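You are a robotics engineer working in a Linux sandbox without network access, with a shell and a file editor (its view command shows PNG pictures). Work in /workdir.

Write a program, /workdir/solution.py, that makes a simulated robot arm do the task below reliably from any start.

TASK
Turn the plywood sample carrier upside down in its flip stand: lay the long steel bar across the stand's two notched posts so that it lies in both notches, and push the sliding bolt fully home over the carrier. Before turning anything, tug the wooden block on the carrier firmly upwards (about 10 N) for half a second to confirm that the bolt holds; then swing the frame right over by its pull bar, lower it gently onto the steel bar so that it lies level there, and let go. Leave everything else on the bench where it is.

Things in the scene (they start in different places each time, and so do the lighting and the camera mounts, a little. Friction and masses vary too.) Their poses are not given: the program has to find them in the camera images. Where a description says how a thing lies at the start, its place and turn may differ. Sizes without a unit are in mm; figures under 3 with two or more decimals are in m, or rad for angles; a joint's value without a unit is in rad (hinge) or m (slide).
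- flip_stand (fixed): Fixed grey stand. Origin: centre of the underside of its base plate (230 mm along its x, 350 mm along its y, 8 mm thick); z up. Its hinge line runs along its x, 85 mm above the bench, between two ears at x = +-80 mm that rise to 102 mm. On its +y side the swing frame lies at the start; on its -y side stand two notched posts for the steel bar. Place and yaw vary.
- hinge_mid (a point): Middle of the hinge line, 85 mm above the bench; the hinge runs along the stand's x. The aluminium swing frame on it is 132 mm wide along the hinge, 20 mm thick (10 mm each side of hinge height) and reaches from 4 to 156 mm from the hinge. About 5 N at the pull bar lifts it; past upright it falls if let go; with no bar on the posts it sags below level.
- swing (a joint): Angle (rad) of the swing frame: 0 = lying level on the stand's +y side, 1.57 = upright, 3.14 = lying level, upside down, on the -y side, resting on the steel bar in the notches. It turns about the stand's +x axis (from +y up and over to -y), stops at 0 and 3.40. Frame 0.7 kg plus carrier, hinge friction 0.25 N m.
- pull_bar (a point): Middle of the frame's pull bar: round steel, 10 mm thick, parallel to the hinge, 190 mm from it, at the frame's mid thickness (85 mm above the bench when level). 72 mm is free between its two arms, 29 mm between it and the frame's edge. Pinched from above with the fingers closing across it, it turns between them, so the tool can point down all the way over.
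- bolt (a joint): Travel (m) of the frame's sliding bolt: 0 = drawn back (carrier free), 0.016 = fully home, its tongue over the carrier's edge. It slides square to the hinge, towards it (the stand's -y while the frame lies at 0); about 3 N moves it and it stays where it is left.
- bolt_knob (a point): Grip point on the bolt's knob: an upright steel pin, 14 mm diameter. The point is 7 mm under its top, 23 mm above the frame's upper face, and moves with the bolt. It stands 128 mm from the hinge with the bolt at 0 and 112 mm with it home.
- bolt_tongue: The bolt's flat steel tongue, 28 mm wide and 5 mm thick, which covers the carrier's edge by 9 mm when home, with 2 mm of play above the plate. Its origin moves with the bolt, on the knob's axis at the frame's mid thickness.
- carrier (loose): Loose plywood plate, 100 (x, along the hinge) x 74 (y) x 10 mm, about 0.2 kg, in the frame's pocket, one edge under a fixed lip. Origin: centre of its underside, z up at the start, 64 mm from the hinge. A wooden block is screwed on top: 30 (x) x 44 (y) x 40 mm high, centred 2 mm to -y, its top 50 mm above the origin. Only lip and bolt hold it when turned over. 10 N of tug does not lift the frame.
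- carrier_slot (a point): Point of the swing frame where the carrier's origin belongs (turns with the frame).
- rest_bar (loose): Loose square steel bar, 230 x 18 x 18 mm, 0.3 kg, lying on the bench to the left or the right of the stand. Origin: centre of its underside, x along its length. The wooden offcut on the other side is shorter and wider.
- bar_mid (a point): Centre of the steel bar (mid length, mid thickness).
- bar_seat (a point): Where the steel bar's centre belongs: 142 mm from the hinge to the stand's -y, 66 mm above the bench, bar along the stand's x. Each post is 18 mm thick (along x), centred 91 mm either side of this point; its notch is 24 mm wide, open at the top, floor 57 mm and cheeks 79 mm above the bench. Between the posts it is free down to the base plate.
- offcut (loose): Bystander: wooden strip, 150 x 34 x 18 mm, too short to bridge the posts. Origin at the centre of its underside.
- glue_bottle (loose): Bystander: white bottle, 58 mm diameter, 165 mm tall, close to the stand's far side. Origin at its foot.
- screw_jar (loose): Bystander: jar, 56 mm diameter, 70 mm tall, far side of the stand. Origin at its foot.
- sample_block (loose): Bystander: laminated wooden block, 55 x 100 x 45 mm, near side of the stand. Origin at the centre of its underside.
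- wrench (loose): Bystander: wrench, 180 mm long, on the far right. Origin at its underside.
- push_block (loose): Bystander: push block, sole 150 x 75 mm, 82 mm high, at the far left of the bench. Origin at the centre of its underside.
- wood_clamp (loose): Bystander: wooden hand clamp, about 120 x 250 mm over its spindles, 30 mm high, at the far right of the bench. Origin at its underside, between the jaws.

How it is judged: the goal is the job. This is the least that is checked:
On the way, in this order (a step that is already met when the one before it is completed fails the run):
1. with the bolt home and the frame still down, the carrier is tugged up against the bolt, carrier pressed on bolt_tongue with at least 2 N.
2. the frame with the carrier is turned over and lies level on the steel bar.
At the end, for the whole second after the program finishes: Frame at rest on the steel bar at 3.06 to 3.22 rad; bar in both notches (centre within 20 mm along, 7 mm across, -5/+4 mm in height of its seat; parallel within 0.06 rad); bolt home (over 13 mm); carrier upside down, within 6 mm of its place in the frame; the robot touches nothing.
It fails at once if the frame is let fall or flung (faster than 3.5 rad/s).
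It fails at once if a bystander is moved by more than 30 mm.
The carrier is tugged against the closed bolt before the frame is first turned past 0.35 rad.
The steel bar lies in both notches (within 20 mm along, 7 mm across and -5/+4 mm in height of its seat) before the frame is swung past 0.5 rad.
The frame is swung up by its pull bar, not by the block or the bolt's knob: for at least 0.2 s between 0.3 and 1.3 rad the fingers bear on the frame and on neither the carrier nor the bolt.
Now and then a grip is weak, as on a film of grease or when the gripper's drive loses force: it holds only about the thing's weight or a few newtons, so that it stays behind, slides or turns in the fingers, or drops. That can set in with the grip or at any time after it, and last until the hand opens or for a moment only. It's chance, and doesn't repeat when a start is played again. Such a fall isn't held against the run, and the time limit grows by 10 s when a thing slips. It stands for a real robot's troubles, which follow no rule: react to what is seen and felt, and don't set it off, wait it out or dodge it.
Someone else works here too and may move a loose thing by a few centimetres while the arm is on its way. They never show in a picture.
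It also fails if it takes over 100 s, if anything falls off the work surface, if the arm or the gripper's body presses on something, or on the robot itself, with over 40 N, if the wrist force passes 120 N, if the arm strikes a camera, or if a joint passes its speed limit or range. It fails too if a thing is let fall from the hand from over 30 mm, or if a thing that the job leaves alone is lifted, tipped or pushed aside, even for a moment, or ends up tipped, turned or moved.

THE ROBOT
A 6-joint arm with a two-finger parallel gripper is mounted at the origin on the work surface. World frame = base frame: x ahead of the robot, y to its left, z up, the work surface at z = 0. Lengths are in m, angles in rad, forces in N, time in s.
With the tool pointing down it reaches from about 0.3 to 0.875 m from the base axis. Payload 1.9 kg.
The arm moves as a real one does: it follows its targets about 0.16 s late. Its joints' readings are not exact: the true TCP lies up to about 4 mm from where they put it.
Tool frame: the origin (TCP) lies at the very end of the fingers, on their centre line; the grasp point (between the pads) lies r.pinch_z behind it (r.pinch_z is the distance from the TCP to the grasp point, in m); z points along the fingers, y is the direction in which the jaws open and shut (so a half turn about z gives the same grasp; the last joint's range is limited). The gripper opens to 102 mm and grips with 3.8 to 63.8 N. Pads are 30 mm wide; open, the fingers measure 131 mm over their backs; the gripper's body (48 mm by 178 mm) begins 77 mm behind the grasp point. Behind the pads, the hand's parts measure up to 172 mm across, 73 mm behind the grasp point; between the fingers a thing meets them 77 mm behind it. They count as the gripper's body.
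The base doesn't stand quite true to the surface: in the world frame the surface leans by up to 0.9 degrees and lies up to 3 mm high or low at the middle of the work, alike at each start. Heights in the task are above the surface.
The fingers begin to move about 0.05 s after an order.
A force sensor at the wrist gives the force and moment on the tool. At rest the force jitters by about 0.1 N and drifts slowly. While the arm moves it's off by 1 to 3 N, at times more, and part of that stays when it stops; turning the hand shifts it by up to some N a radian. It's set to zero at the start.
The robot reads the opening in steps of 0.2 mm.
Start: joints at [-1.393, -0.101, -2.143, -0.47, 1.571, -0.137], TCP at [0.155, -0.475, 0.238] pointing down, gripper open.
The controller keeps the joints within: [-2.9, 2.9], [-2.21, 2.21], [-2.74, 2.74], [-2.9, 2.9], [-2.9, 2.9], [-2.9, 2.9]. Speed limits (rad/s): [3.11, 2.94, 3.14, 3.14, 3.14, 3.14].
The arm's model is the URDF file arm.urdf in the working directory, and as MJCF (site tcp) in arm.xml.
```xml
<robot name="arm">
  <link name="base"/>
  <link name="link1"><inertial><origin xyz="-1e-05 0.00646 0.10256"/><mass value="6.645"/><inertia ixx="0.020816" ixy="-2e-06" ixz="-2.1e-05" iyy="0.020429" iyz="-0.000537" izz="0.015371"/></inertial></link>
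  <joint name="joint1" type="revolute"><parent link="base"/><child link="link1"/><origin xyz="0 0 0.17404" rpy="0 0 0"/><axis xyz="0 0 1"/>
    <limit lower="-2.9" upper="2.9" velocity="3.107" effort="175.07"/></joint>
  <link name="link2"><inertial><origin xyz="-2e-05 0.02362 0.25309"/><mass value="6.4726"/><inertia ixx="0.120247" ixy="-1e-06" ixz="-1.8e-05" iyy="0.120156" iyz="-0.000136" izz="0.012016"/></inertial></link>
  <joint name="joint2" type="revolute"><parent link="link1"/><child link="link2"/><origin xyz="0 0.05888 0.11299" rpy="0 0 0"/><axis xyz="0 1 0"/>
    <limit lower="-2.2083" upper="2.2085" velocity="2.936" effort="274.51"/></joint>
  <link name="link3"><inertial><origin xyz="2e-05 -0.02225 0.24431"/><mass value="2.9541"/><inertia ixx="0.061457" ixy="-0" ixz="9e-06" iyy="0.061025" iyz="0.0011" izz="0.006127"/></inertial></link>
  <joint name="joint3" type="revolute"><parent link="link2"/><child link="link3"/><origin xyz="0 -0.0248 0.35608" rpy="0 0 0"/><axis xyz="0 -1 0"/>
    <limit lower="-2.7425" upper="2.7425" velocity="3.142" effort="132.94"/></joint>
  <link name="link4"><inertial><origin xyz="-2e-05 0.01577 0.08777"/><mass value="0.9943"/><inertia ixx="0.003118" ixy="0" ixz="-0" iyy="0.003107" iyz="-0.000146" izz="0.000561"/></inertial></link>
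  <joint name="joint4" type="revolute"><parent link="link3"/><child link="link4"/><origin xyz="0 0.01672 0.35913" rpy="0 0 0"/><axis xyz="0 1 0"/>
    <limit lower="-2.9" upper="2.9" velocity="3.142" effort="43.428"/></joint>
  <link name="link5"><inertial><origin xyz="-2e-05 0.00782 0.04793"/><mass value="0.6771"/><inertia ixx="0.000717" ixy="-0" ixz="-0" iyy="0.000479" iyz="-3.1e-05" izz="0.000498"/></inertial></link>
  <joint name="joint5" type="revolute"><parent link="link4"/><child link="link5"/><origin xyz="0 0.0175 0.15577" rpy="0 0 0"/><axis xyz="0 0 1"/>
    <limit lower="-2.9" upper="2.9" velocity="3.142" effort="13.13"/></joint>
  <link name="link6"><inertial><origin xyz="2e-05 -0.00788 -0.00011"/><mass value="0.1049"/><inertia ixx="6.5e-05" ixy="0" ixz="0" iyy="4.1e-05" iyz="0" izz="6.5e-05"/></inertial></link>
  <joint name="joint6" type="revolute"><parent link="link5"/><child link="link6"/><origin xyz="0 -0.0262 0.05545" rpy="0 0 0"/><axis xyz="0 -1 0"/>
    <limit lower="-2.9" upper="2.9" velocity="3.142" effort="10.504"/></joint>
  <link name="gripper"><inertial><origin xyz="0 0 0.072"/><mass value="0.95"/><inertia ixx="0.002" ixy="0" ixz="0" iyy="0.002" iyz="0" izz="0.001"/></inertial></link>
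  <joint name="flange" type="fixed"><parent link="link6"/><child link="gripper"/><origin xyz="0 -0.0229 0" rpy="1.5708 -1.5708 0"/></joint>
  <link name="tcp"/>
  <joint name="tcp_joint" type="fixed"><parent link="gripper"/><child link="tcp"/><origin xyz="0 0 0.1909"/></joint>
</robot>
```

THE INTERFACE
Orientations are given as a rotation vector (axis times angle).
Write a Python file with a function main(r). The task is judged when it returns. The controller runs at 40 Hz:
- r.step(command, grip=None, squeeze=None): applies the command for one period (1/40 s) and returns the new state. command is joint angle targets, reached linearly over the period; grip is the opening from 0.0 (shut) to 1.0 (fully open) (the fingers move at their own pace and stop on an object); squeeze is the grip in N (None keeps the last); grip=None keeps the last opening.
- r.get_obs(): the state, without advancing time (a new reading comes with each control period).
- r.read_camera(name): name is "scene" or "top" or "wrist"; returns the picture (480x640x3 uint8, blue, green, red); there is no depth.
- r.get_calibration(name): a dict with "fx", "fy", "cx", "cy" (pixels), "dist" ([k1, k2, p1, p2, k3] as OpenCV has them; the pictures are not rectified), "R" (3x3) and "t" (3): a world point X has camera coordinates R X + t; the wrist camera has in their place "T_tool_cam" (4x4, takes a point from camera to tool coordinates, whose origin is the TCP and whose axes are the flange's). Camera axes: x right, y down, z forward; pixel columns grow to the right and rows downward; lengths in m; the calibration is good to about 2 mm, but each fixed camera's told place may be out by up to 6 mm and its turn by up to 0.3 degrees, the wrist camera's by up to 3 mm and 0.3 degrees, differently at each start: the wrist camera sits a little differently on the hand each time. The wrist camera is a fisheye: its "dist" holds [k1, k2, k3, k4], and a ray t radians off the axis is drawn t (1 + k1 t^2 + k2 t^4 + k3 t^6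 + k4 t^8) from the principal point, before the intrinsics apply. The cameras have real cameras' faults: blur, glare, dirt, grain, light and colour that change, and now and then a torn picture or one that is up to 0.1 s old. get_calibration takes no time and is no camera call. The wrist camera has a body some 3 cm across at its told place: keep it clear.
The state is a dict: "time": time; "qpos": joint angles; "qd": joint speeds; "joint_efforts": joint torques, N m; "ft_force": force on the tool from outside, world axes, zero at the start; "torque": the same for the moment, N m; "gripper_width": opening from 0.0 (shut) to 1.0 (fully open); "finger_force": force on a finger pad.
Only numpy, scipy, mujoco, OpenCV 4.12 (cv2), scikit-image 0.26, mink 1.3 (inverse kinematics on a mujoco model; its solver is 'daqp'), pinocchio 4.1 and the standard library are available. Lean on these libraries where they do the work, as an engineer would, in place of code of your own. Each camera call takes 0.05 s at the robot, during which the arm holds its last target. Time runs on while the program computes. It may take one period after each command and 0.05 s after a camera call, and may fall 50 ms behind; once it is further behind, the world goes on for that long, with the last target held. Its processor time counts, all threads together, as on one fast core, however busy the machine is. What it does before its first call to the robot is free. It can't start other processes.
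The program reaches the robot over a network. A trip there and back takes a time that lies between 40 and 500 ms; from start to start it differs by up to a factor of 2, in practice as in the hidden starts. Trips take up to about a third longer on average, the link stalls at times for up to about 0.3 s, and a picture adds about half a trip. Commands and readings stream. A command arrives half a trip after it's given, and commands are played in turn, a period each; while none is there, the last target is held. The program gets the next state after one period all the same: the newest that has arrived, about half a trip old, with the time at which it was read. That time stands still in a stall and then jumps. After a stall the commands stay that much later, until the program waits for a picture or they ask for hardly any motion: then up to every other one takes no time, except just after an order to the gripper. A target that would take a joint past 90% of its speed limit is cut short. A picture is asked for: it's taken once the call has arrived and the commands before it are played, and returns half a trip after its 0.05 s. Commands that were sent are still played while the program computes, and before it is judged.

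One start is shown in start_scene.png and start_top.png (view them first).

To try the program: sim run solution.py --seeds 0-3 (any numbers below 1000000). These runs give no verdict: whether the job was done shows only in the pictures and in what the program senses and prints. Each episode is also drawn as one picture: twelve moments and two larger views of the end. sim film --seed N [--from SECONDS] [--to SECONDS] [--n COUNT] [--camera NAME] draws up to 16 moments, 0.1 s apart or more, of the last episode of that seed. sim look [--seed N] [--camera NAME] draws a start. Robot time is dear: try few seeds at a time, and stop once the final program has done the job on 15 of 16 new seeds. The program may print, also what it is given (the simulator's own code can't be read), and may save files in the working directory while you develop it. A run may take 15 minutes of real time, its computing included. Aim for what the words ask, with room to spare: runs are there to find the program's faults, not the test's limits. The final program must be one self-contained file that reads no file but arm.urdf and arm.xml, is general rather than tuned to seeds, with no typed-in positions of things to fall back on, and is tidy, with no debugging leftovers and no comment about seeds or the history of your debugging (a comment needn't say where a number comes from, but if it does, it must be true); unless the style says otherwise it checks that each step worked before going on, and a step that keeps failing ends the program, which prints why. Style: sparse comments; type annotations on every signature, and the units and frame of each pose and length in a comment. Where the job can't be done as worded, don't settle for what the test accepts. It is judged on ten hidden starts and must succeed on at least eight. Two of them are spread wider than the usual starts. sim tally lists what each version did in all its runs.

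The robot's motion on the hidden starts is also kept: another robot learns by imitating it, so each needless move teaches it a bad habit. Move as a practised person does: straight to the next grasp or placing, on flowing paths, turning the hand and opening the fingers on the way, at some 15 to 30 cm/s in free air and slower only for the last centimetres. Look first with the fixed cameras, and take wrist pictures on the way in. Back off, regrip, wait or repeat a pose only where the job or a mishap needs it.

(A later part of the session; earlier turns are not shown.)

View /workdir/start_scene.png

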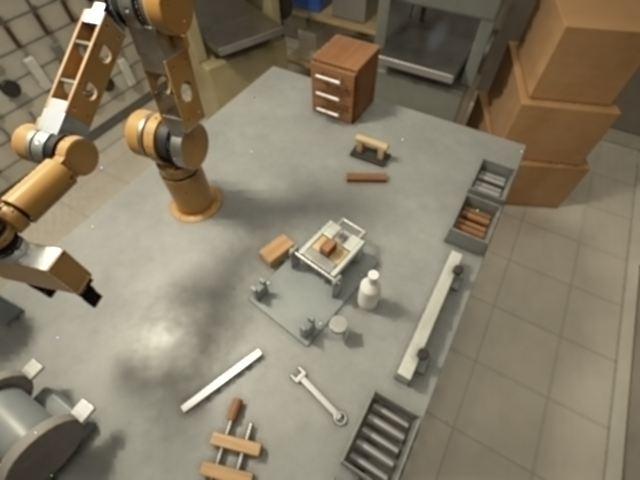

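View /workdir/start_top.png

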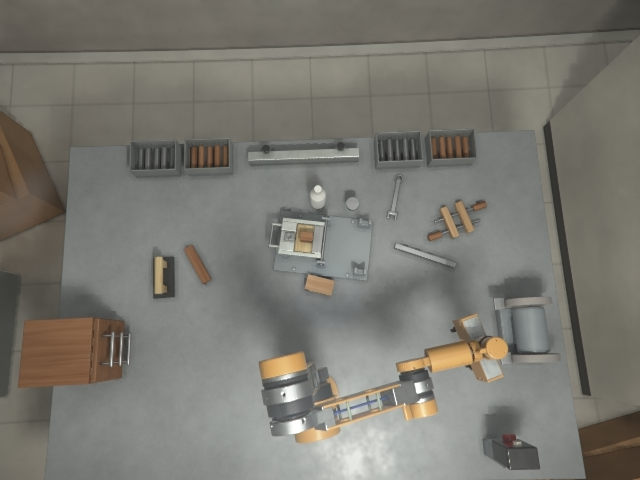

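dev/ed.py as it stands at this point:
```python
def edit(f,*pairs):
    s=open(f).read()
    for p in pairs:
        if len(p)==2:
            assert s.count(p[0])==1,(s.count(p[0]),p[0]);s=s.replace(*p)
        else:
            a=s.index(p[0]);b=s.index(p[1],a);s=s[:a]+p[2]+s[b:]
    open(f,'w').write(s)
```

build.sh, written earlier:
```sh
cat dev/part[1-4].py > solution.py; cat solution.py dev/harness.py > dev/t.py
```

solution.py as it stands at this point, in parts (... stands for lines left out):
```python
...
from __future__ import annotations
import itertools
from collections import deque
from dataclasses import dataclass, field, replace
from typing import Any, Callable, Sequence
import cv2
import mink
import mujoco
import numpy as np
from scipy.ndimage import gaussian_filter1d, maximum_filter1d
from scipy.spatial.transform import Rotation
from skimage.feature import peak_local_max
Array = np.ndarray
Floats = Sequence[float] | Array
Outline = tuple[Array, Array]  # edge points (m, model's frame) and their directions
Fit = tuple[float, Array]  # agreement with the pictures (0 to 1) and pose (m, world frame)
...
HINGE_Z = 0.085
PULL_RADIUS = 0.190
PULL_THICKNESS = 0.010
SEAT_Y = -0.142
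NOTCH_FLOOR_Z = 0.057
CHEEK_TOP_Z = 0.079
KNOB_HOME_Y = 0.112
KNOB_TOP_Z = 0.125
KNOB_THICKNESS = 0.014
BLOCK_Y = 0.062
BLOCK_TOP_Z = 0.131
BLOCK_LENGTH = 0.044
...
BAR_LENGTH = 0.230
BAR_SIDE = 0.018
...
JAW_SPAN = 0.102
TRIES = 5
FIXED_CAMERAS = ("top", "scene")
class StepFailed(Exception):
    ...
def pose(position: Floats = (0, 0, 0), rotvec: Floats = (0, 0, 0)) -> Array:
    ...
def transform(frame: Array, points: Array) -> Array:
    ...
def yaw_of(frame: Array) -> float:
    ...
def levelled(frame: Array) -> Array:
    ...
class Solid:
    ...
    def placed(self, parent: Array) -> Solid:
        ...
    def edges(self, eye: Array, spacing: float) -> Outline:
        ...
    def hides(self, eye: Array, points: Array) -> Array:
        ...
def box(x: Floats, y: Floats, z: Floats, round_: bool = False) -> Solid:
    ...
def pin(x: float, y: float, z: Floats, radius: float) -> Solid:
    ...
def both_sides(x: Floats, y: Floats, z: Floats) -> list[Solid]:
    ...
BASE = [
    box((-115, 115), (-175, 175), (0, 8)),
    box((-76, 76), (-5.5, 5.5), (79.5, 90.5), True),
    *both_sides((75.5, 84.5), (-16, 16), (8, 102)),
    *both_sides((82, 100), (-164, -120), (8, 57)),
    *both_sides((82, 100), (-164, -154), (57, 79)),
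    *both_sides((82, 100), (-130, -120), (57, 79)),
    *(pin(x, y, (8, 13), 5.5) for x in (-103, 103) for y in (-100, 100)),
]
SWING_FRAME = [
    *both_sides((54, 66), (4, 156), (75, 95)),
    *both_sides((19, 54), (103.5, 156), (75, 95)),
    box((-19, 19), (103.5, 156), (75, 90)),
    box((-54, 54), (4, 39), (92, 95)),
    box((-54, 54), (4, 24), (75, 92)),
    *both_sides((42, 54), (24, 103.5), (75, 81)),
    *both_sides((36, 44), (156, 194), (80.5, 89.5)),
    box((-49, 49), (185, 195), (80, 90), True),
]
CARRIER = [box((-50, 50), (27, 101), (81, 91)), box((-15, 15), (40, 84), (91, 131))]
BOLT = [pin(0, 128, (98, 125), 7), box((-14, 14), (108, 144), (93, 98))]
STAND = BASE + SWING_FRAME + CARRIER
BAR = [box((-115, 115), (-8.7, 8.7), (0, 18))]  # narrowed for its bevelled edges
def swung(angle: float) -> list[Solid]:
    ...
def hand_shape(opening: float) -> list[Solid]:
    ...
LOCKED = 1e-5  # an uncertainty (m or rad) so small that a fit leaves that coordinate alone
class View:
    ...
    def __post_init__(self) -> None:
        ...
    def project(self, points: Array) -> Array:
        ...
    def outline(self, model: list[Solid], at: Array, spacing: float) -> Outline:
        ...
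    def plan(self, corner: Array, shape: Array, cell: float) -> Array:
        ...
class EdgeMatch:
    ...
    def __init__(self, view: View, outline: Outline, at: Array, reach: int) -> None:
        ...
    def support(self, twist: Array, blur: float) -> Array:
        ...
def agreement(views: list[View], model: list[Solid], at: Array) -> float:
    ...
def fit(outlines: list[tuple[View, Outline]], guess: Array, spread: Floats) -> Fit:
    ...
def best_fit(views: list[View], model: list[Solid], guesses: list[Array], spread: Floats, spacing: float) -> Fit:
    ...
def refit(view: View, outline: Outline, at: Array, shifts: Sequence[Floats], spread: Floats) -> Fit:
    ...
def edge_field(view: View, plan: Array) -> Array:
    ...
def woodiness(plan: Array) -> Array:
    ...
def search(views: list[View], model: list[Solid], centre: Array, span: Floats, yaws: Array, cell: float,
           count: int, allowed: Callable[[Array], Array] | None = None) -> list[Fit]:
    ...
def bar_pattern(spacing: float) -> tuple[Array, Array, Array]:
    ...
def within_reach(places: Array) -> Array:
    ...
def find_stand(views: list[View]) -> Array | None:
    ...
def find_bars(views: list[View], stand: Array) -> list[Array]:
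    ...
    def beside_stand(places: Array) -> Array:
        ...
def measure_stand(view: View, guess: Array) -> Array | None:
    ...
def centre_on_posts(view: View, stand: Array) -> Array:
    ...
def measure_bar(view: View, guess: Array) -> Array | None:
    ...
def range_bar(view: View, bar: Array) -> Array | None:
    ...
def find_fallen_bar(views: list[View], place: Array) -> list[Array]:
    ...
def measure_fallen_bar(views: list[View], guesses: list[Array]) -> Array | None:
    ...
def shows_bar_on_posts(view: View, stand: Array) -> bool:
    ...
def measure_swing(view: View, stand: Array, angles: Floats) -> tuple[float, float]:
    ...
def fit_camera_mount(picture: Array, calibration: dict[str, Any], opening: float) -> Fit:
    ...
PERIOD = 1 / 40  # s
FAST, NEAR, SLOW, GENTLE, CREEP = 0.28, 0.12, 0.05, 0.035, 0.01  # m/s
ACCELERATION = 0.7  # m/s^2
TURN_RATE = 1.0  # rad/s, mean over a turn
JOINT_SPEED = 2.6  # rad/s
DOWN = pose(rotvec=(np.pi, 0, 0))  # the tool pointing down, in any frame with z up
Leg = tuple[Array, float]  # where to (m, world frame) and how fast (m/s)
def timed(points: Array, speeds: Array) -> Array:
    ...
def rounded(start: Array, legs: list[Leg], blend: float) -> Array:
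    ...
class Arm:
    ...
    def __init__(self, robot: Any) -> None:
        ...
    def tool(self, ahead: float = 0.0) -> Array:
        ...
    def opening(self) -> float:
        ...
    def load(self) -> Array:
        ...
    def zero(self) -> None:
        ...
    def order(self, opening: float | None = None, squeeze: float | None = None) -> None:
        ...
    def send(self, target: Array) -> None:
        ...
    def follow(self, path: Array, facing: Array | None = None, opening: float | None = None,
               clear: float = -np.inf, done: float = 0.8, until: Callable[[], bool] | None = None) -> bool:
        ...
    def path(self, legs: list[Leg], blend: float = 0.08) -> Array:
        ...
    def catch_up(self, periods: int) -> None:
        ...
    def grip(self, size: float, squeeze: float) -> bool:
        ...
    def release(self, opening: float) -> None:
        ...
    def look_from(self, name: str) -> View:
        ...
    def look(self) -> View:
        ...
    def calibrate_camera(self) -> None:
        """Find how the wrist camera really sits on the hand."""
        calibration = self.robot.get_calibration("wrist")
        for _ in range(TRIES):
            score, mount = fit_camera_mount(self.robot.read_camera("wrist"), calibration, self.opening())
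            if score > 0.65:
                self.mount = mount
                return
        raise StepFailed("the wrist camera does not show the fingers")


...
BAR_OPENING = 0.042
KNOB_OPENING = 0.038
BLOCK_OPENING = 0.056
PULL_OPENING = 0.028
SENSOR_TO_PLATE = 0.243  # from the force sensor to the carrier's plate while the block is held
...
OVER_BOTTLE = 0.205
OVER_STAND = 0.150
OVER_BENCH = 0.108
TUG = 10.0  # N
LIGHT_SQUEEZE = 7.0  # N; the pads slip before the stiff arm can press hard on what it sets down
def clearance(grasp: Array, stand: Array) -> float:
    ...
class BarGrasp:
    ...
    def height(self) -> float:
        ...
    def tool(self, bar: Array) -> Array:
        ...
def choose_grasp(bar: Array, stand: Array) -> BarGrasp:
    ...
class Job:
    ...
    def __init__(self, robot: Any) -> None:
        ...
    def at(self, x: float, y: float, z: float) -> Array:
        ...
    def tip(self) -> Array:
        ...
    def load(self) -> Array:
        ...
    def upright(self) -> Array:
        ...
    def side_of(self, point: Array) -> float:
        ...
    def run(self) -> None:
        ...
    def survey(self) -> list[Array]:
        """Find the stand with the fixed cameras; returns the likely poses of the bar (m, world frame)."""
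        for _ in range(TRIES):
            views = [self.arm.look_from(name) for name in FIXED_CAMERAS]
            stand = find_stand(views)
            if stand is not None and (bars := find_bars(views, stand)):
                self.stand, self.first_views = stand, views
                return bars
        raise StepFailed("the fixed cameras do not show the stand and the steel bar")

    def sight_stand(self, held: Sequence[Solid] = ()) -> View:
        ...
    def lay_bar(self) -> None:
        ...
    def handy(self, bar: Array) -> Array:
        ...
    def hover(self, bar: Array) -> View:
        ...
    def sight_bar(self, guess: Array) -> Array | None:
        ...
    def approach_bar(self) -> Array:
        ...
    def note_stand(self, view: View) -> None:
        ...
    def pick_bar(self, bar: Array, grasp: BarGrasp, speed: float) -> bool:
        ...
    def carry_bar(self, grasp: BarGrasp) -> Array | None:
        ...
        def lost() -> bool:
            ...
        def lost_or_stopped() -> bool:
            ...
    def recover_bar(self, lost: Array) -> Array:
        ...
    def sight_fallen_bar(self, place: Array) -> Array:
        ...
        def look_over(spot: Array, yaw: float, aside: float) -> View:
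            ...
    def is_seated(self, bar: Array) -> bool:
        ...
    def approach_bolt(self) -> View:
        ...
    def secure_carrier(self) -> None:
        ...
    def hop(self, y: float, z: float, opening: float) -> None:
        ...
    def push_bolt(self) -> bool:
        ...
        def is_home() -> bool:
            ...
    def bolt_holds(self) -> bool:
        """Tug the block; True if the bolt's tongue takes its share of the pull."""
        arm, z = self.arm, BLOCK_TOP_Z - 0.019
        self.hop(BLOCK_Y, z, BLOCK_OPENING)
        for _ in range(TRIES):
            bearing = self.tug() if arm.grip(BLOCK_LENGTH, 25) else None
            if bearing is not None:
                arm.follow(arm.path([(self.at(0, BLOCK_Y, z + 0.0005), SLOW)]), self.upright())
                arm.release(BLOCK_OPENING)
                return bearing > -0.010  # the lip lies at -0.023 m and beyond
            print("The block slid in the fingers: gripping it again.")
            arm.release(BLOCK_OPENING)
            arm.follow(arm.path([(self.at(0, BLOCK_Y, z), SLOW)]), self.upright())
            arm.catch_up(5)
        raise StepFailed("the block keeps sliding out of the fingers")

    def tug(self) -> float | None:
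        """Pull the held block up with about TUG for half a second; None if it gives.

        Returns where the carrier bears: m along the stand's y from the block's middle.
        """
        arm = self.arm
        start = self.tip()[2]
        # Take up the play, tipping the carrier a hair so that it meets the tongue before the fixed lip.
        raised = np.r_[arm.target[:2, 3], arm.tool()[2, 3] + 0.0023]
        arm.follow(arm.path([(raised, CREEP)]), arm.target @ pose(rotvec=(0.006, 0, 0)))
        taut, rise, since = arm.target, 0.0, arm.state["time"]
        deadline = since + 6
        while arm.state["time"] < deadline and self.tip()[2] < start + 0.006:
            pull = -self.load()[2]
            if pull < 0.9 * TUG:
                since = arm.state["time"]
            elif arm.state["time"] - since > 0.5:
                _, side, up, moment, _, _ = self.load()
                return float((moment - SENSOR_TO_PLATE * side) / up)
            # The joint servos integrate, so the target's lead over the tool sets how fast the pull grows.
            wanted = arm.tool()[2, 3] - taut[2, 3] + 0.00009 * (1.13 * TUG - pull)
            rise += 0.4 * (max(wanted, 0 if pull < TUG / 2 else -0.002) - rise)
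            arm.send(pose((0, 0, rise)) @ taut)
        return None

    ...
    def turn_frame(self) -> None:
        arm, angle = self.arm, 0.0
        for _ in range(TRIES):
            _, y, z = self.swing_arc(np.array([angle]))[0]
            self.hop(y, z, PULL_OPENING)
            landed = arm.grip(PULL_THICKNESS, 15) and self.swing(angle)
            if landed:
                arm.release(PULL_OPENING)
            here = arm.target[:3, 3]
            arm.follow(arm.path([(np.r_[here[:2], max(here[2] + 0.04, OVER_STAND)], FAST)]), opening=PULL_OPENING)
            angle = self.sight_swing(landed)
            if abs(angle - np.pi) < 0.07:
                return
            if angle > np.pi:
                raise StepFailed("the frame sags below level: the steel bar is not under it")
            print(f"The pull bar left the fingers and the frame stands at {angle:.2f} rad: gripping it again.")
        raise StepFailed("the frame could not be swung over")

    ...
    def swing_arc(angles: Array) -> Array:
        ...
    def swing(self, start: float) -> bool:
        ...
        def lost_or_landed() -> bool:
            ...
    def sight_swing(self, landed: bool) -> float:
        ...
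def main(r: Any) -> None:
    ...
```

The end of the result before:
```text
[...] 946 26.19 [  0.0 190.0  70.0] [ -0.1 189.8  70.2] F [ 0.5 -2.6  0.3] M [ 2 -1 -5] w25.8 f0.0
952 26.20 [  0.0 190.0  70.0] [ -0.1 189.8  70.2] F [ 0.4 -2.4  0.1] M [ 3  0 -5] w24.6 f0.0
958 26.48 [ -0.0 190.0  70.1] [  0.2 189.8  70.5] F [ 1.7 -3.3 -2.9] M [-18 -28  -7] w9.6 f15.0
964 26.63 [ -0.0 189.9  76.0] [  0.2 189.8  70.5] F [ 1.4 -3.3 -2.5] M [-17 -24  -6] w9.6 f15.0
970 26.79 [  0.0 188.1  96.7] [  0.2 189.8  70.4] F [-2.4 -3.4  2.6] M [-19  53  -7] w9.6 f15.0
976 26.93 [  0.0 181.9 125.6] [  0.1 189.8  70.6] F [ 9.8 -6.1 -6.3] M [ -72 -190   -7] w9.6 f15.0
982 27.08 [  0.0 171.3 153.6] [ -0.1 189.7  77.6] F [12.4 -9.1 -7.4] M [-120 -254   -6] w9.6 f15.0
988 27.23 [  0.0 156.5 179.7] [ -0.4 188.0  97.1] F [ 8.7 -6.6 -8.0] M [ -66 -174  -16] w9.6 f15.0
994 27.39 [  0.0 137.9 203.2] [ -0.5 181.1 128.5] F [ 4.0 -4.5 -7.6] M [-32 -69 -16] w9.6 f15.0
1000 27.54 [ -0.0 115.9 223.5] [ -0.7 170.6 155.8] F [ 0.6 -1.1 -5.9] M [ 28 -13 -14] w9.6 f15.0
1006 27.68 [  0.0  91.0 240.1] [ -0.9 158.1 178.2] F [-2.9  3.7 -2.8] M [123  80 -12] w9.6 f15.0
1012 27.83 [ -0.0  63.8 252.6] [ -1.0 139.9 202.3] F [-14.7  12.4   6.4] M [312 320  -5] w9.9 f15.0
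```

```bash
cd /workdir; ls pics/*2003*; cp $(ls -tr pics/film_*_2003.png | head -1) pics/b.png; cat dev/t.py > dev/f3.py; cat >> dev/f3.py <<'E'
def _run(self):
    self.arm.calibrate_camera(); self.survey(); self.approach_bolt(); self.push_bolt()
    arm, z = self.arm, BLOCK_TOP_Z - 0.019
    self.hop(BLOCK_Y, z, BLOCK_OPENING)
    for _ in range(9):
        arm.grip(BLOCK_LENGTH, 25); self.tug(); arm.release(BLOCK_OPENING)
        arm.follow(arm.path([(self.at(0, BLOCK_Y, z), SLOW)]), self.upright()); arm.catch_up(5)
Job.run = _run
E
sim run dev/f3.py --seeds 2003
```

View /workdir/pics/b.png

```text
pics/film_42_2003.png
pics/film_43_2003.png
seed 2003: ran (38.85 s, 1.06 s of it while the program computed)
  peaks (forces smoothed over 0.04 s; joint_speed as a share of its limit): {'wrist_N': 26.18, 'joint_speed': 0.2}
  printed:
    0.0 survey -> [492. 404.   0.   0.   0.] tip[-479.9 -293.5  238.1] |F|0 0.87
    5.2 sight_stand -> None tip[-26.8 122.5 156.3] |F|2 0.72
    7.5 push_bolt -> True tip[  0.8 111.  108.4] |F|26 
    11.4 tug -> 0.033 tip[ -0.2  62.  114.3] |F|10 pull [ 8.   8.3  8.4  8.6  9.6 10.   9.9  9.7  9.6] 
    14.5 tug -> 0.03 tip[ -0.2  62.  114.1] |F|10 pull [8.  8.  8.4 8.6 9.6 9.6 9.8 9.4 9.2] 
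    18.0 tug -> 0.031 tip[ -0.2  62.  114.1] |F|10 pull [ 9.9  9.5  9.5  8.9  9.5  9.6  9.8  9.9 10. ] 
    21.1 tug -> 0.035 tip[ -0.2  62.  114.1] |F|10 pull [8.  8.1 8.5 8.6 9.6 9.7 9.5 9.4 9.3] 
    24.1 tug -> 0.035 tip[ -0.2  62.  114.1] |F|10 pull [8.  8.  8.5 8.5 9.7 9.6 9.7 9.4 9.4] 
    27.2 tug -> 0.034 tip[ -0.2  62.  114.1] |F|11 pull [ 7.5  8.2  8.5  8.5  9.6 10.2 10.1  9.8  9.6] 
    30.3 tug -> 0.033 tip[ -0.2  62.  114.1] |F|10 pull [ 8.   8.1  8.5  8.6  9.7 10.   9.7  9.7  9.4] 
    33.3 tug -> 0.033 tip[ -0.2  62.1 114.1] |F|10 pull [7.9 8.3 8.3 8.8 9.5 9.7 9.5 9.4 9.1] 
    36.9 tug -> 0.031 tip[ -0.2  62.  114.1] |F|10 pull [ 8.7  8.7  8.8  8.7  9.3  9.5  9.6 10.3 10.3] 
    Done: the frame lies upside down on the steel bar.
    data/r_221873384.pkl
seed 2003 drawn, picture: /workdir/pics/film_44_2003.png
1 run
```

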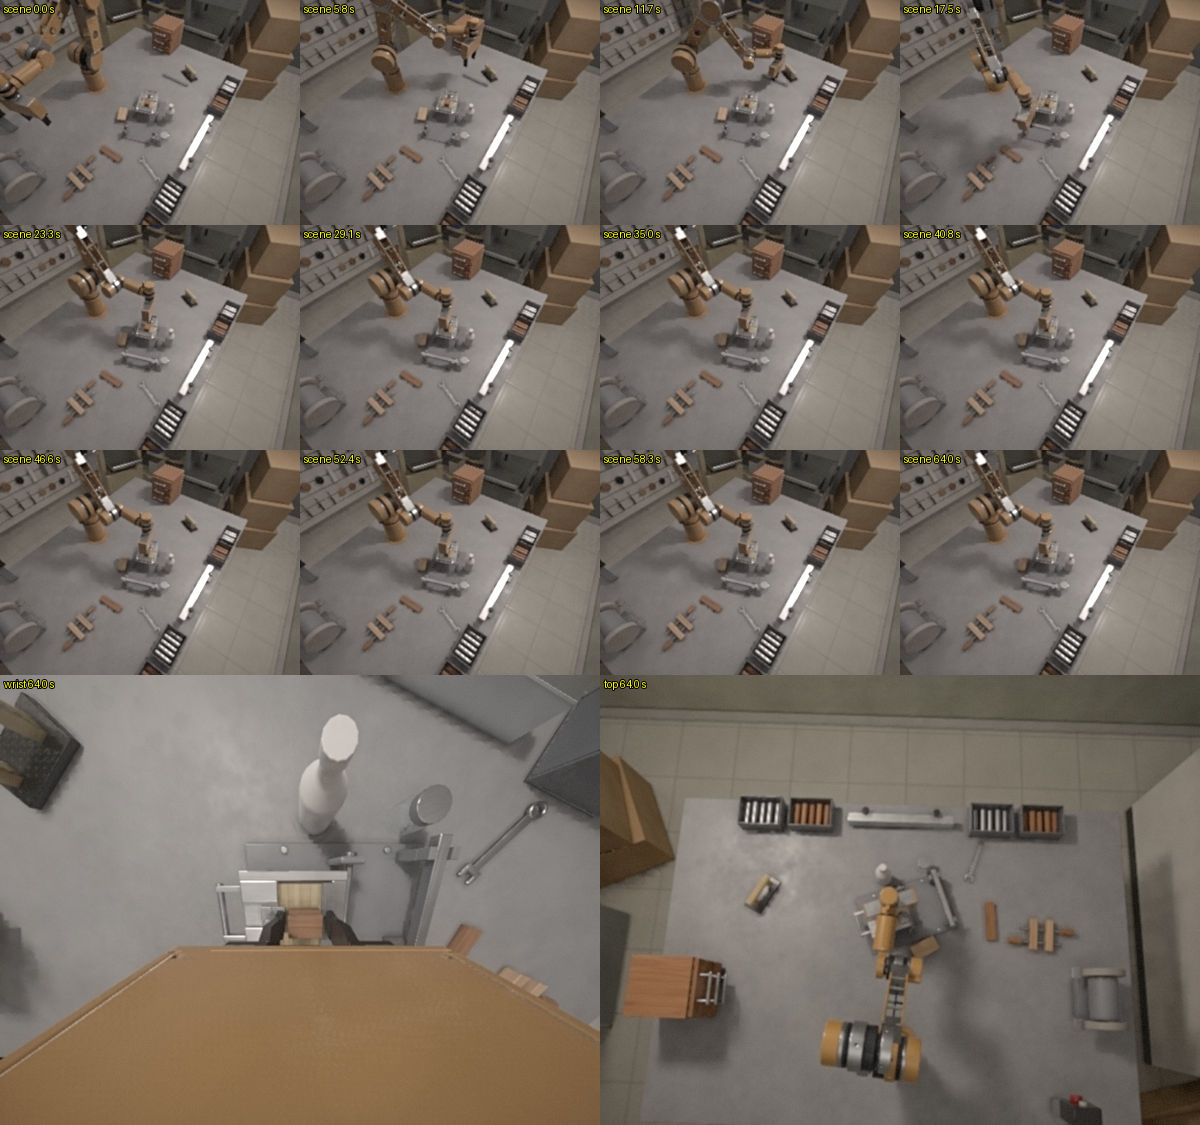

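```bash
cd /workdir; python3 - <<'E'
import sys;sys.path.insert(0,'dev')
from ed import edit
edit('solution.py',
("        for _ in range(TRIES):\n            bearing = self.tug() if arm.grip(BLOCK_LENGTH, 25) else None","        for attempt in range(TRIES):\n            bearing = self.tug() if arm.grip(BLOCK_LENGTH, min(25 + 20 * attempt, 60)) else None"),
("            print(\"The block slid in","        raise StepFailed(\"the block keeps",'''            print(f"The tug reached only {-self.load()[2]:.1f} N: gripping the block again.")
            arm.release(BLOCK_OPENING)
            if attempt:
                # A second miss calls for a wholly new grip, and only above the knob is there room to open wide.
                arm.follow(arm.path([(self.at(0, BLOCK_Y, BLOCK_TOP_Z + 0.045), FAST)]), self.upright())
                arm.order(JAW_SPAN)
                arm.catch_up(16)
                arm.order(BLOCK_OPENING)
            arm.follow(arm.path([(self.at(0, BLOCK_Y, z), NEAR)]), self.upright())
            arm.catch_up(5)
'''),
("taut, rise, since = arm.target, 0.0, arm.state[\"time\"]","taut, rise, aim, floor, since = arm.target, 0.0, 1.15 * TUG, 0.9 * TUG, arm.state[\"time\"]"),
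("            if pull < 0.9 * TUG:\n                since","            if pull < floor:\n                since"),
("            # The joint servos integrate","            floor = (0.9 if pull < floor else 0.8) * TUG\n            if pull > TUG / 2:\n                aim = min(aim + 0.7 * (TUG - pull) * PERIOD, 1.8 * TUG)\n            # The joint servos integrate"),
("(1.13 * TUG - pull)","(aim - pull)"),
("        for _ in range(TRIES):\n            _, y, z = self.swing_arc","        for attempt in range(TRIES):\n            _, y, z = self.swing_arc"),
("arm.grip(PULL_THICKNESS, 15)","arm.grip(PULL_THICKNESS, 22 if attempt else 15)"),
("            angle = self.sight_swing(landed)\n","            if not landed:\n                arm.order(JAW_SPAN)\n            angle = self.sight_swing(landed)\n"),
)
E
sh dev/build.sh; cat dev/t.py > dev/f3.py; cat >> dev/f3.py <<'E'
def FAULT(s, grip, squeeze):
    if s.phase == 'tug' and s.count['tug'] <= 2 and len(s.log) == s.n0: return .046 / .102, squeeze
    if s.phase == 'swing' and s.count['swing'] == 1 and len(s.log) in (s.n0, s.n0 + 26): return (.02 / .102 if len(s.log) == s.n0 else 0.), squeeze
    return grip, squeeze
E
sim run dev/f3.py --seeds 2003
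```

```text
seed 2003: ran (46.78 s, 1.39 s of it while the program computed)
  peaks (forces smoothed over 0.04 s; joint_speed as a share of its limit): {'wrist_N': 32.62, 'joint_speed': 0.25}
  printed:
    0.0 survey -> [492. 404.   0.   0.   0.] tip[-479.9 -293.5  238.1] |F|0 0.87
    6.4 approach_bar -> [493.9 412.3  -1.2   1.8   0. ] tip[ 86.7 436.7 109.7] |F|4 0.64
    8.4 pick_bar -> True tip[143.4 423.7   5.3] |F|3 shift -0.000 lean 0.00 
    12.5 sight_stand -> None tip[ -49.  -140.3  143.5] |F|4 0.70
    14.9 carry_bar -> None tip[   0.9 -142.8   64. ] |F|12 
    17.2 sight_stand -> None tip[-20.2 120.5 155.9] |F|3 0.72
    19.5 push_bolt -> True tip[  0.8 111.2 108.3] |F|32 0.80
    23.4 tug -> None tip[ -0.1  62.  118.5] |F|1 pull [0.2 0.3 0.3 0.1 0.3 0.3 0.  0.3 0.4] 
    The tug reached only 0.2 N: gripping the block again.
    26.4 tug -> None tip[ -0.1  62.  117.9] |F|1 pull [0.1 0.1 0.3 0.2 0.2 0.2 0.1 0.2 0.2] 
    The tug reached only 0.2 N: gripping the block again.
    31.2 tug -> 0.029 tip[ -0.3  62.1 114.4] |F|11 pull [ 8.3  8.5  8.7  8.9  9.2 10.  10.6 10.8 10.5] 
    34.9 swing -> False tip[  0.5 172.2 153.7] |F|3 
    36.0 sight_swing -> 0.0 tip[ -1.  141.7 238.4] |F|1 0.29 0.29 0.75 0.62 0.41 0.43 0.29 0.35 0.75
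    The pull bar left the fingers and the frame stands at 0.00 rad: gripping it again.
    43.9 swing -> True tip[   0.3 -190.2   66.3] |F|33 
    45.4 sight_swing -> 3.151 tip[  -1.2 -189.2  152.3] |F|1 0.72 0.72
    Done: the frame lies upside down on the steel bar.
    data/r_222029957.pkl
seed 2003 drawn, picture: /workdir/pics/film_45_2003.png
1 run
```

```bash
cd /workdir; md5sum solution.py; awk 'length>120' solution.py; for s in 3000-3003 3004-3007 3008-3011 3012-3015; do sim run solution.py --seeds $s | grep -v -e drawn -e printed | sed 's/(forces smoothed.*limit)//' | tee /tmp/o.txt; if [ $(grep -c Done: /tmp/o.txt) -lt 4 ]; then break; fi; done
```

```text
d0a248c8708faac1726ffd06752ac660  solution.py
seed 3000: ran (30.51 s, 1.27 s of it while the program computed)
  peaks : {'wrist_N': 20.75, 'joint_speed': 0.23}; upsets: ['rest_bar was moved 17 mm at 2.8 s']
    Done: the frame lies upside down on the steel bar.
seed 3001: ran (31.42 s, 1.22 s of it while the program computed)
  peaks : {'wrist_N': 24.29, 'joint_speed': 0.39}
    Done: the frame lies upside down on the steel bar.
seed 3002: ran (35.05 s, 1.3 s of it while the program computed)
  peaks : {'wrist_N': 24.27, 'joint_speed': 0.35}
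    Done: the frame lies upside down on the steel bar.
seed 3003: ran (30.52 s, 1.32 s of it while the program computed)
  peaks : {'wrist_N': 24.55, 'joint_speed': 0.37}
    Done: the frame lies upside down on the steel bar.
4 run
seed 3004: ran (29.4 s, 1.23 s of it while the program computed)
  peaks : {'wrist_N': 19.15, 'joint_speed': 0.27}
    Done: the frame lies upside down on the steel bar.
seed 3005: ran (31.73 s, 1.17 s of it while the program computed)
  peaks : {'wrist_N': 16.52, 'joint_speed': 0.42}; upsets: ['rest_bar was moved 35 mm at 3.0 s']
    Done: the frame lies upside down on the steel bar.
seed 3006: ran (34.66 s, 1.26 s of it while the program computed)
  peaks : {'wrist_N': 20.54, 'joint_speed': 0.22}; upsets: ['rest_bar was moved 27 mm at 5.5 s']
    Done: the frame lies upside down on the steel bar.
seed 3007: ran (35.73 s, 1.33 s of it while the program computed)
  peaks : {'wrist_N': 21.15, 'joint_speed': 0.3}; upsets: ['rest_bar was moved 22 mm at 5.1 s']
    The tug reached only 1.9 N: gripping the block again.
    Done: the frame lies upside down on the steel bar.
4 run
seed 3008: ran (31.91 s, 1.27 s of it while the program computed)
  peaks : {'wrist_N': 21.37, 'joint_speed': 0.3}; upsets: ['rest_bar was moved 26 mm at 2.5 s']
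    Done: the frame lies upside down on the steel bar.
seed 3009: ran (29.16 s, 1.08 s of it while the program computed)
  peaks : {'wrist_N': 22.41, 'joint_speed': 0.55}; upsets: ['rest_bar was moved 21 mm at 2.8 s']
    Done: the frame lies upside down on the steel bar.
seed 3010: ran (36.03 s, 1.56 s of it while the program computed)
  peaks : {'wrist_N': 19.75, 'joint_speed': 0.33}; upsets: ['rest_bar was moved 18 mm at 8.1 s']
    Done: the frame lies upside down on the steel bar.
seed 3011: ran (31.69 s, 1.25 s of it while the program computed)
  peaks : {'wrist_N': 21.47, 'joint_speed': 0.41}; upsets: ['rest_bar was moved 27 mm at 2.9 s']
    Done: the frame lies upside down on the steel bar.
4 run
seed 3012: ran (30.81 s, 1.18 s of it while the program computed)
  peaks : {'wrist_N': 21.47, 'joint_speed': 0.59}
    Done: the frame lies upside down on the steel bar.
seed 3013: ran (29.87 s, 1.19 s of it while the program computed)
  peaks : {'wrist_N': 26.65, 'joint_speed': 0.38}
    Done: the frame lies upside down on the steel bar.
seed 3014: ran (29.81 s, 1.19 s of it while the program computed)
  peaks : {'wrist_N': 24.88, 'joint_speed': 0.26}; upsets: ['rest_bar was moved 22 mm at 2.3 s']
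    Done: the frame lies upside down on the steel bar.
seed 3015: ran (33.17 s, 1.18 s of it while the program computed)
  peaks : {'wrist_N': 21.97, 'joint_speed': 0.22}; upsets: ['rest_bar was moved 17 mm at 5.0 s']
    Done: the frame lies upside down on the steel bar.
4 run
```

```bash
cd /workdir; for s in $(seq 3000 3015); do p=$(sim film --seed $s --n 2 --camera top | grep -o '/workdir[^ ]*png'); mv $p data/tt_$s.png; done; p=$(sim film --seed 3010 --from 5 --to 11 --n 16 --camera wrist | grep -o '/workdir[^ ]*png'); mv $p pics/c0.png
python3 - <<'E'
import cv2,glob,numpy as np
E=[];D=[]
for s in range(3000,3016):
    im=cv2.imread(sorted(glob.glob(f'pics/film_*_{s}.png'))[0]);E.append(cv2.resize(im[805:960,140:340],None,fx=2.3,fy=2.3,interpolation=cv2.INTER_CUBIC))
    t=cv2.imread(f'data/tt_{s}.png');D.append(t)
print(t.shape)
cv2.imwrite('pics/a.png',np.vstack([np.hstack(E[i:i+4]) for i in range(0,16,4)]))
h=t.shape[0];w=h*4//3;O=[]
for t in D:
    a,b=(cv2.cvtColor(x,6) for x in(t[:,:w],t[:,w:2*w]));O.append(cv2.resize(np.dstack([b,b,a])[int(h*.3):int(h*.72),int(w*.17):int(w*.87)],(480,216),interpolation=cv2.INTER_CUBIC))
cv2.imwrite('pics/b.png',np.vstack([np.hstack(O[i:i+4]) for i in range(0,16,4)]))
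E
```

View /workdir/pics/a.png

View /workdir/pics/b.png

View /workdir/pics/c0.png

```text
(450, 1200, 3)
```

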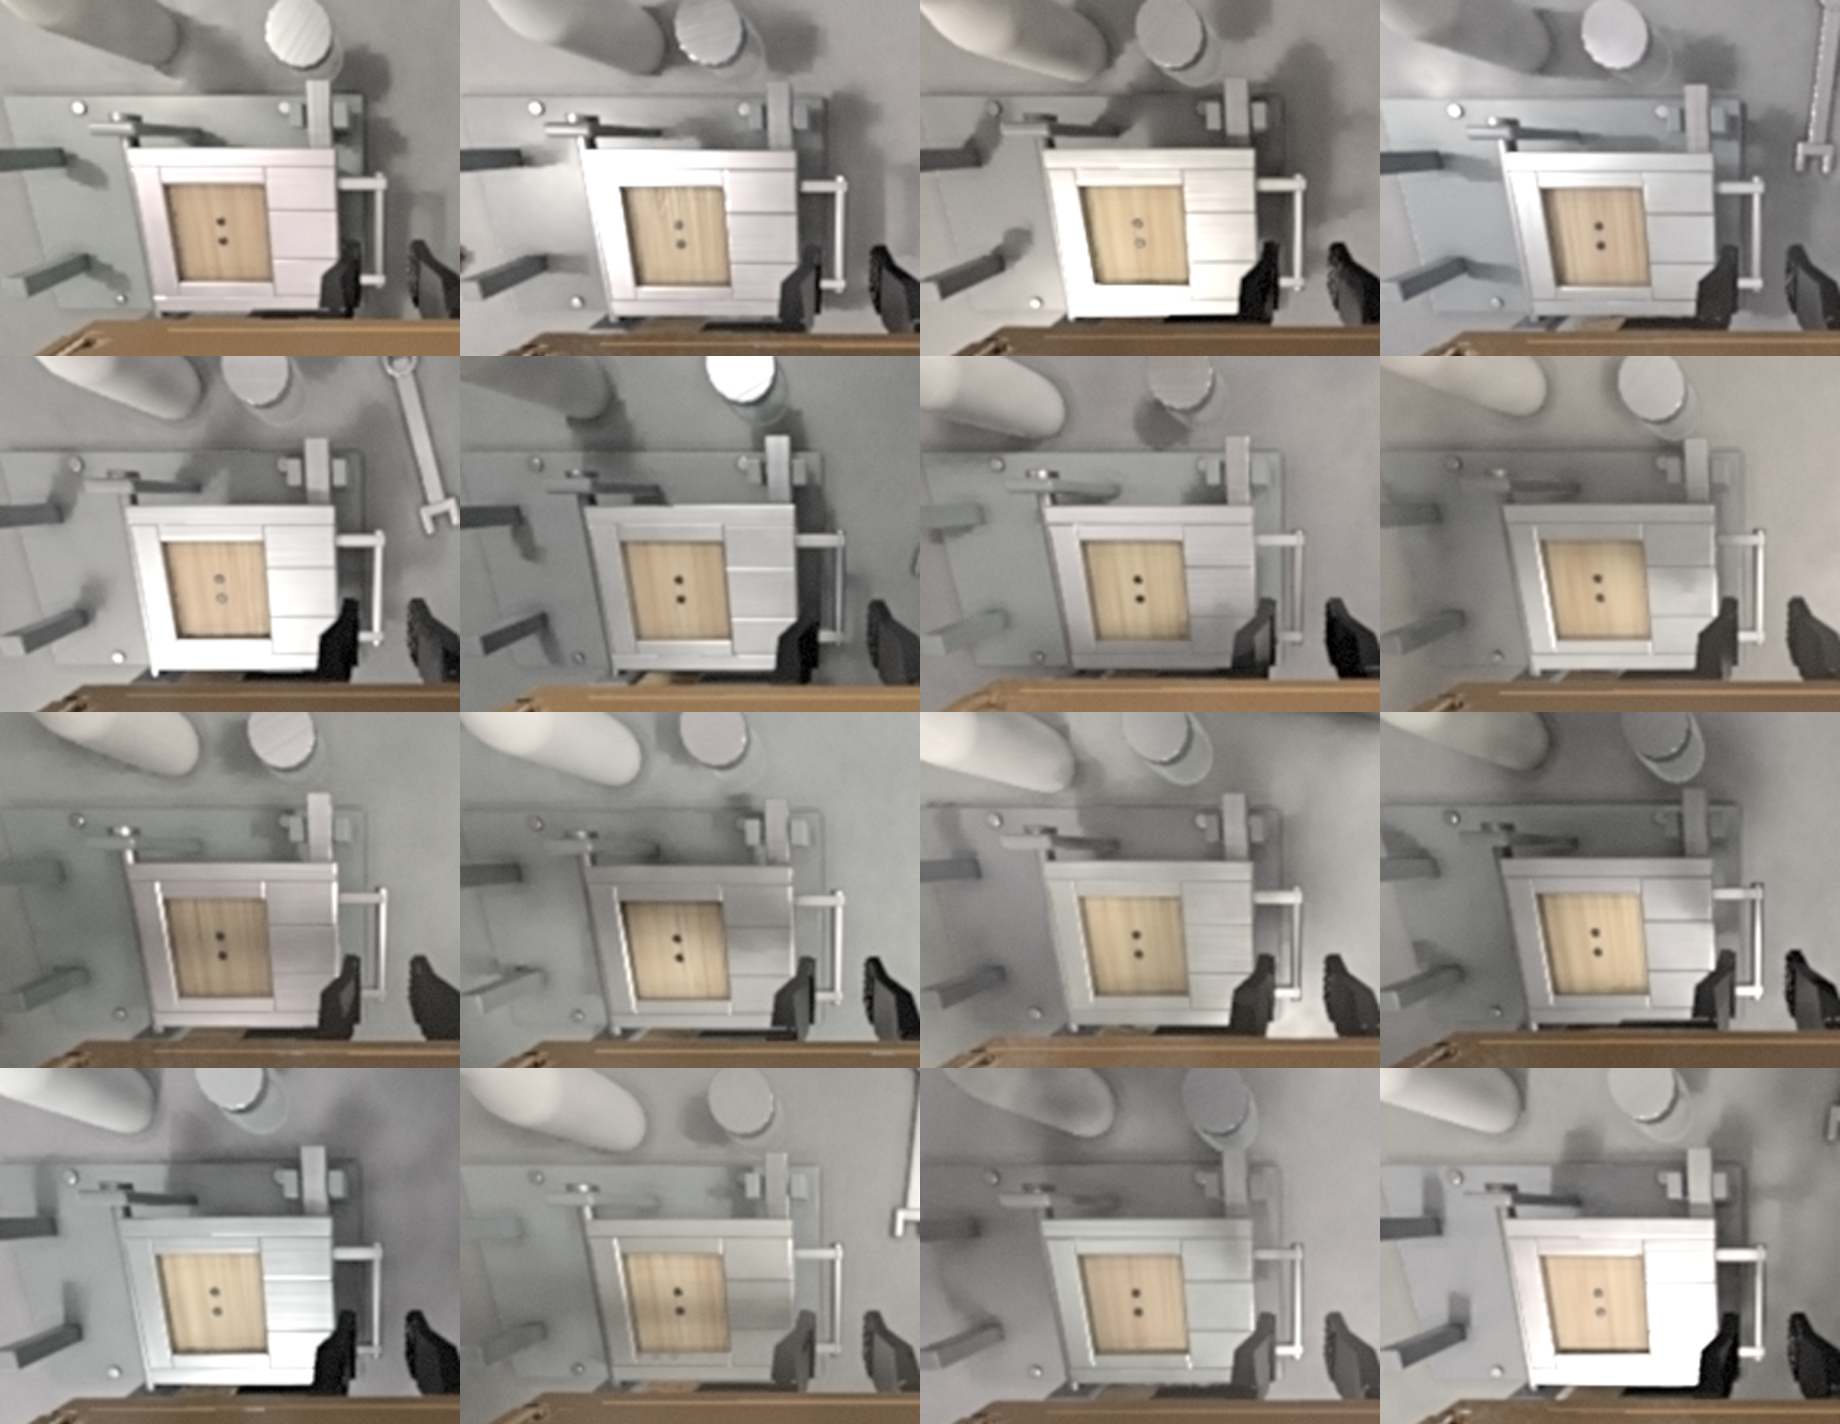

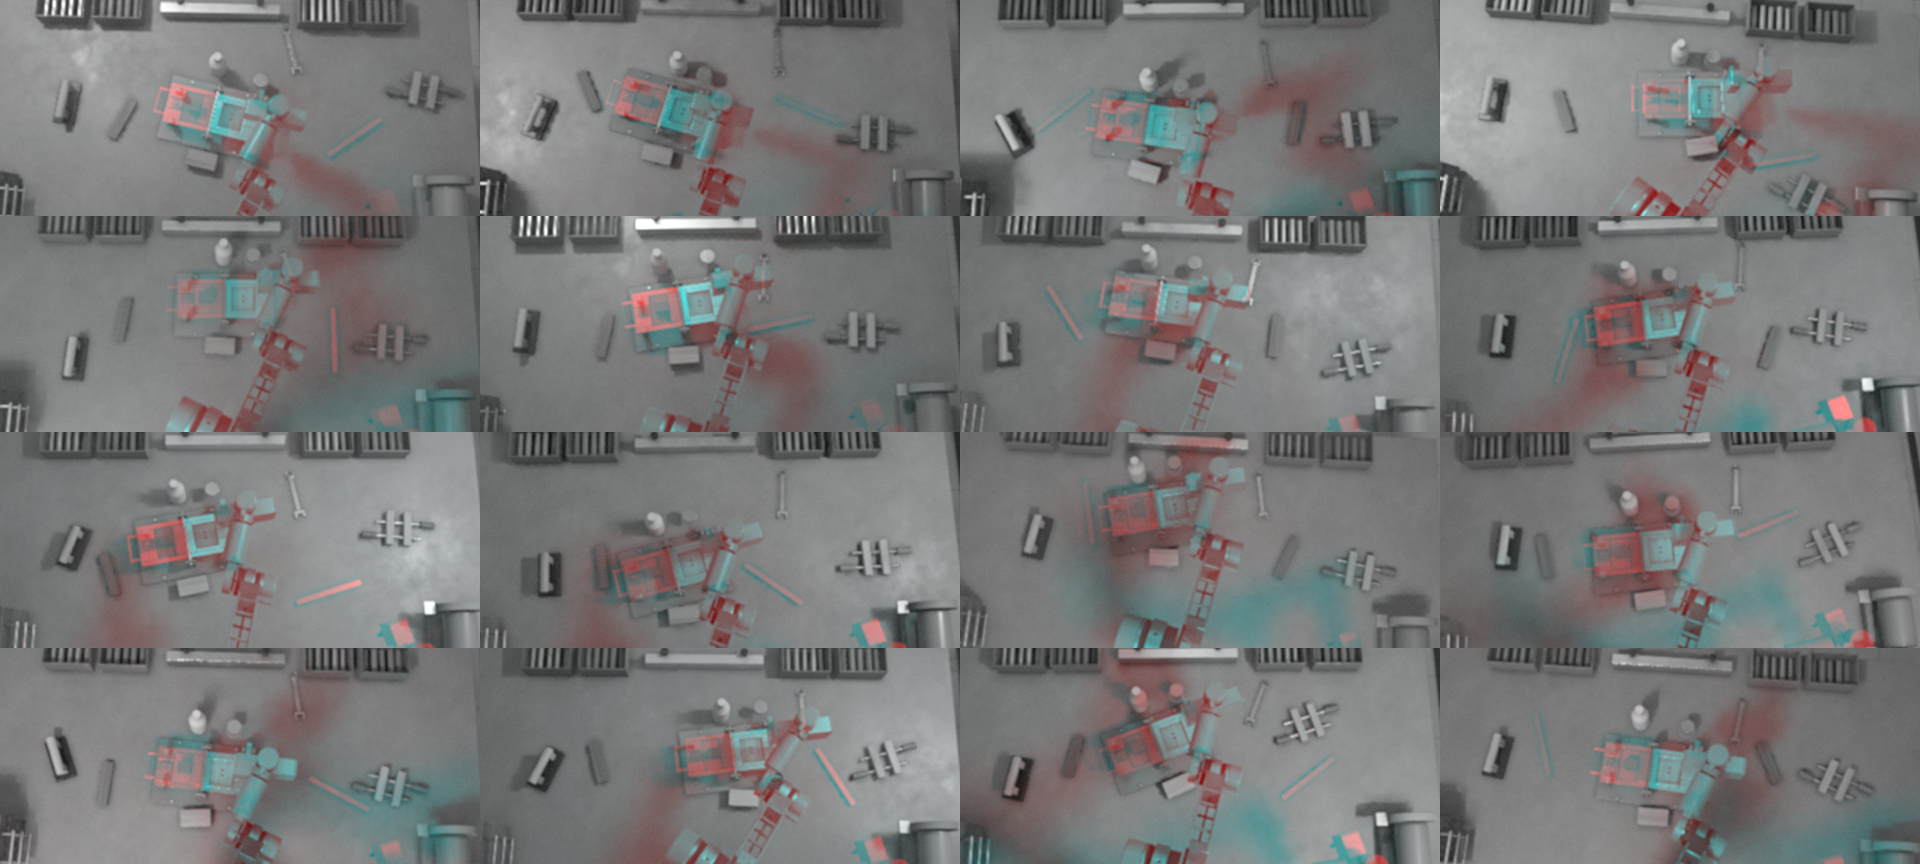

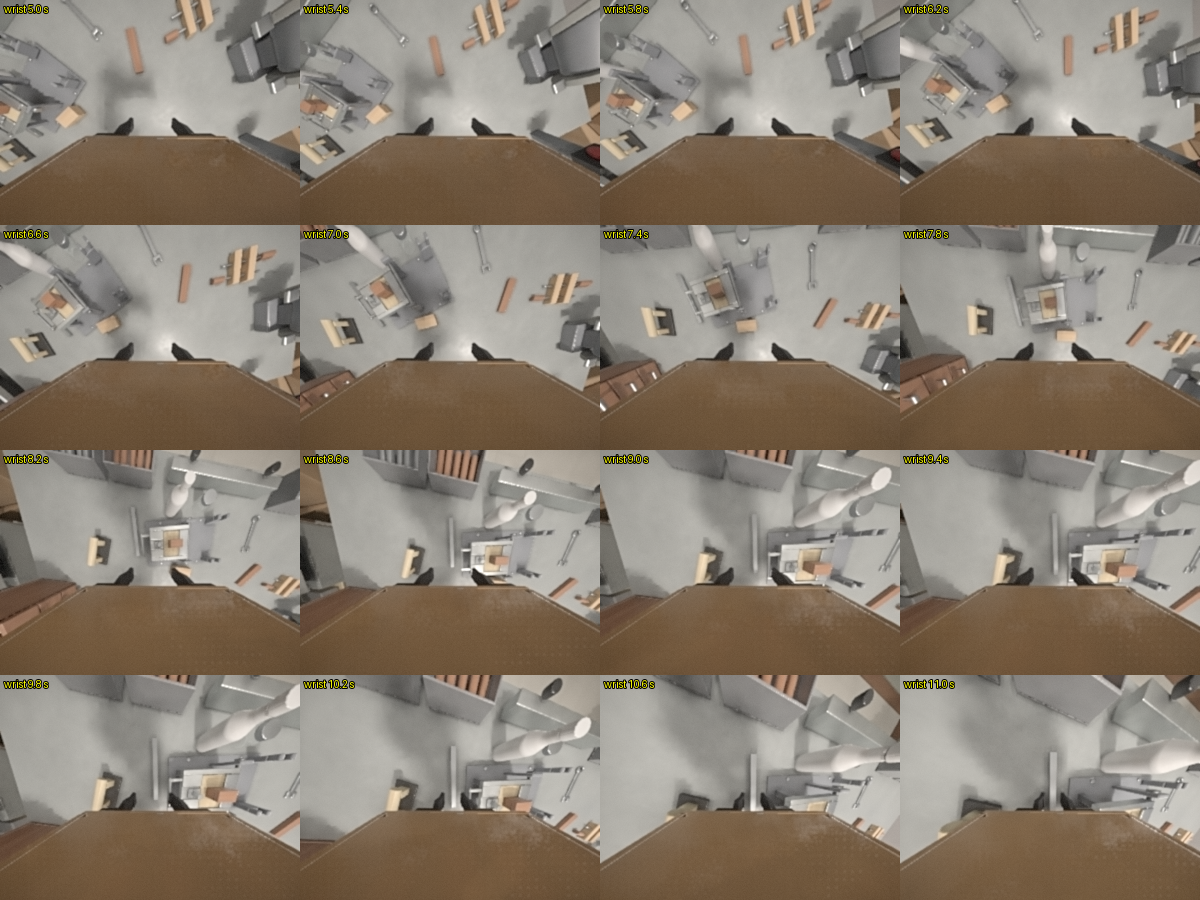

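```bash
cd /workdir && md5sum solution.py && sim tally | tail -80
```

```text
d0a248c8708faac1726ffd06752ac660  solution.py
versions 1-8: 13 runs
version 9, dev/f2.py: 1 runs, on seeds 8; peak wrist force 22 N, highest fall 136 mm, largest shift of a thing to be left alone 0 mm
version 10, dev/t.py: 6 runs, on seeds 11-12,18-19,50,56; peak wrist force 24 N, highest fall 0 mm, largest shift of a thing to be left alone 0 mm
version 11, dev/f1.py: 1 runs, on seeds 14; peak wrist force 24 N, highest fall 0 mm, largest shift of a thing to be left alone 0 mm
version 12, dev/f2.py: 1 runs, on seeds 9; peak wrist force 23 N, highest fall 3 mm, largest shift of a thing to be left alone 0 mm
version 13, dev/f1.py: 2 runs, on seeds 13-14; peak wrist force 23 N, highest fall 58 mm, largest shift of a thing to be left alone 5 mm
version 14, solution.py: 12 runs, on seeds 1000-1011; peak wrist force 31 N, highest fall 0 mm, largest shift of a thing to be left alone 10 mm
version 15, dev/t.py: 1 runs, on seeds 1008; peak wrist force 2 N, highest fall 0 mm, largest shift of a thing to be left alone 0 mm
version 16, solution.py: 5 runs, on seeds 1008,2000-2003; peak wrist force 30 N, highest fall 0 mm, largest shift of a thing to be left alone 0 mm
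version 17, dev/t.py: 1 runs, on seeds 2003; peak wrist force 30 N, highest fall 0 mm, largest shift of a thing to be left alone 0 mm
version 18, dev/f3.py: 1 runs, on seeds 2003; peak wrist force 26 N, highest fall 0 mm, largest shift of a thing to be left alone 0 mm
version 19, dev/f3.py: 1 runs, on seeds 2003; peak wrist force 33 N, highest fall 0 mm, largest shift of a thing to be left alone 0 mm
version 20, solution.py as it stands: 16 runs, on seeds 3000-3015; peak wrist force 27 N, highest fall 0 mm, largest shift of a thing to be left alone 0 mm
```

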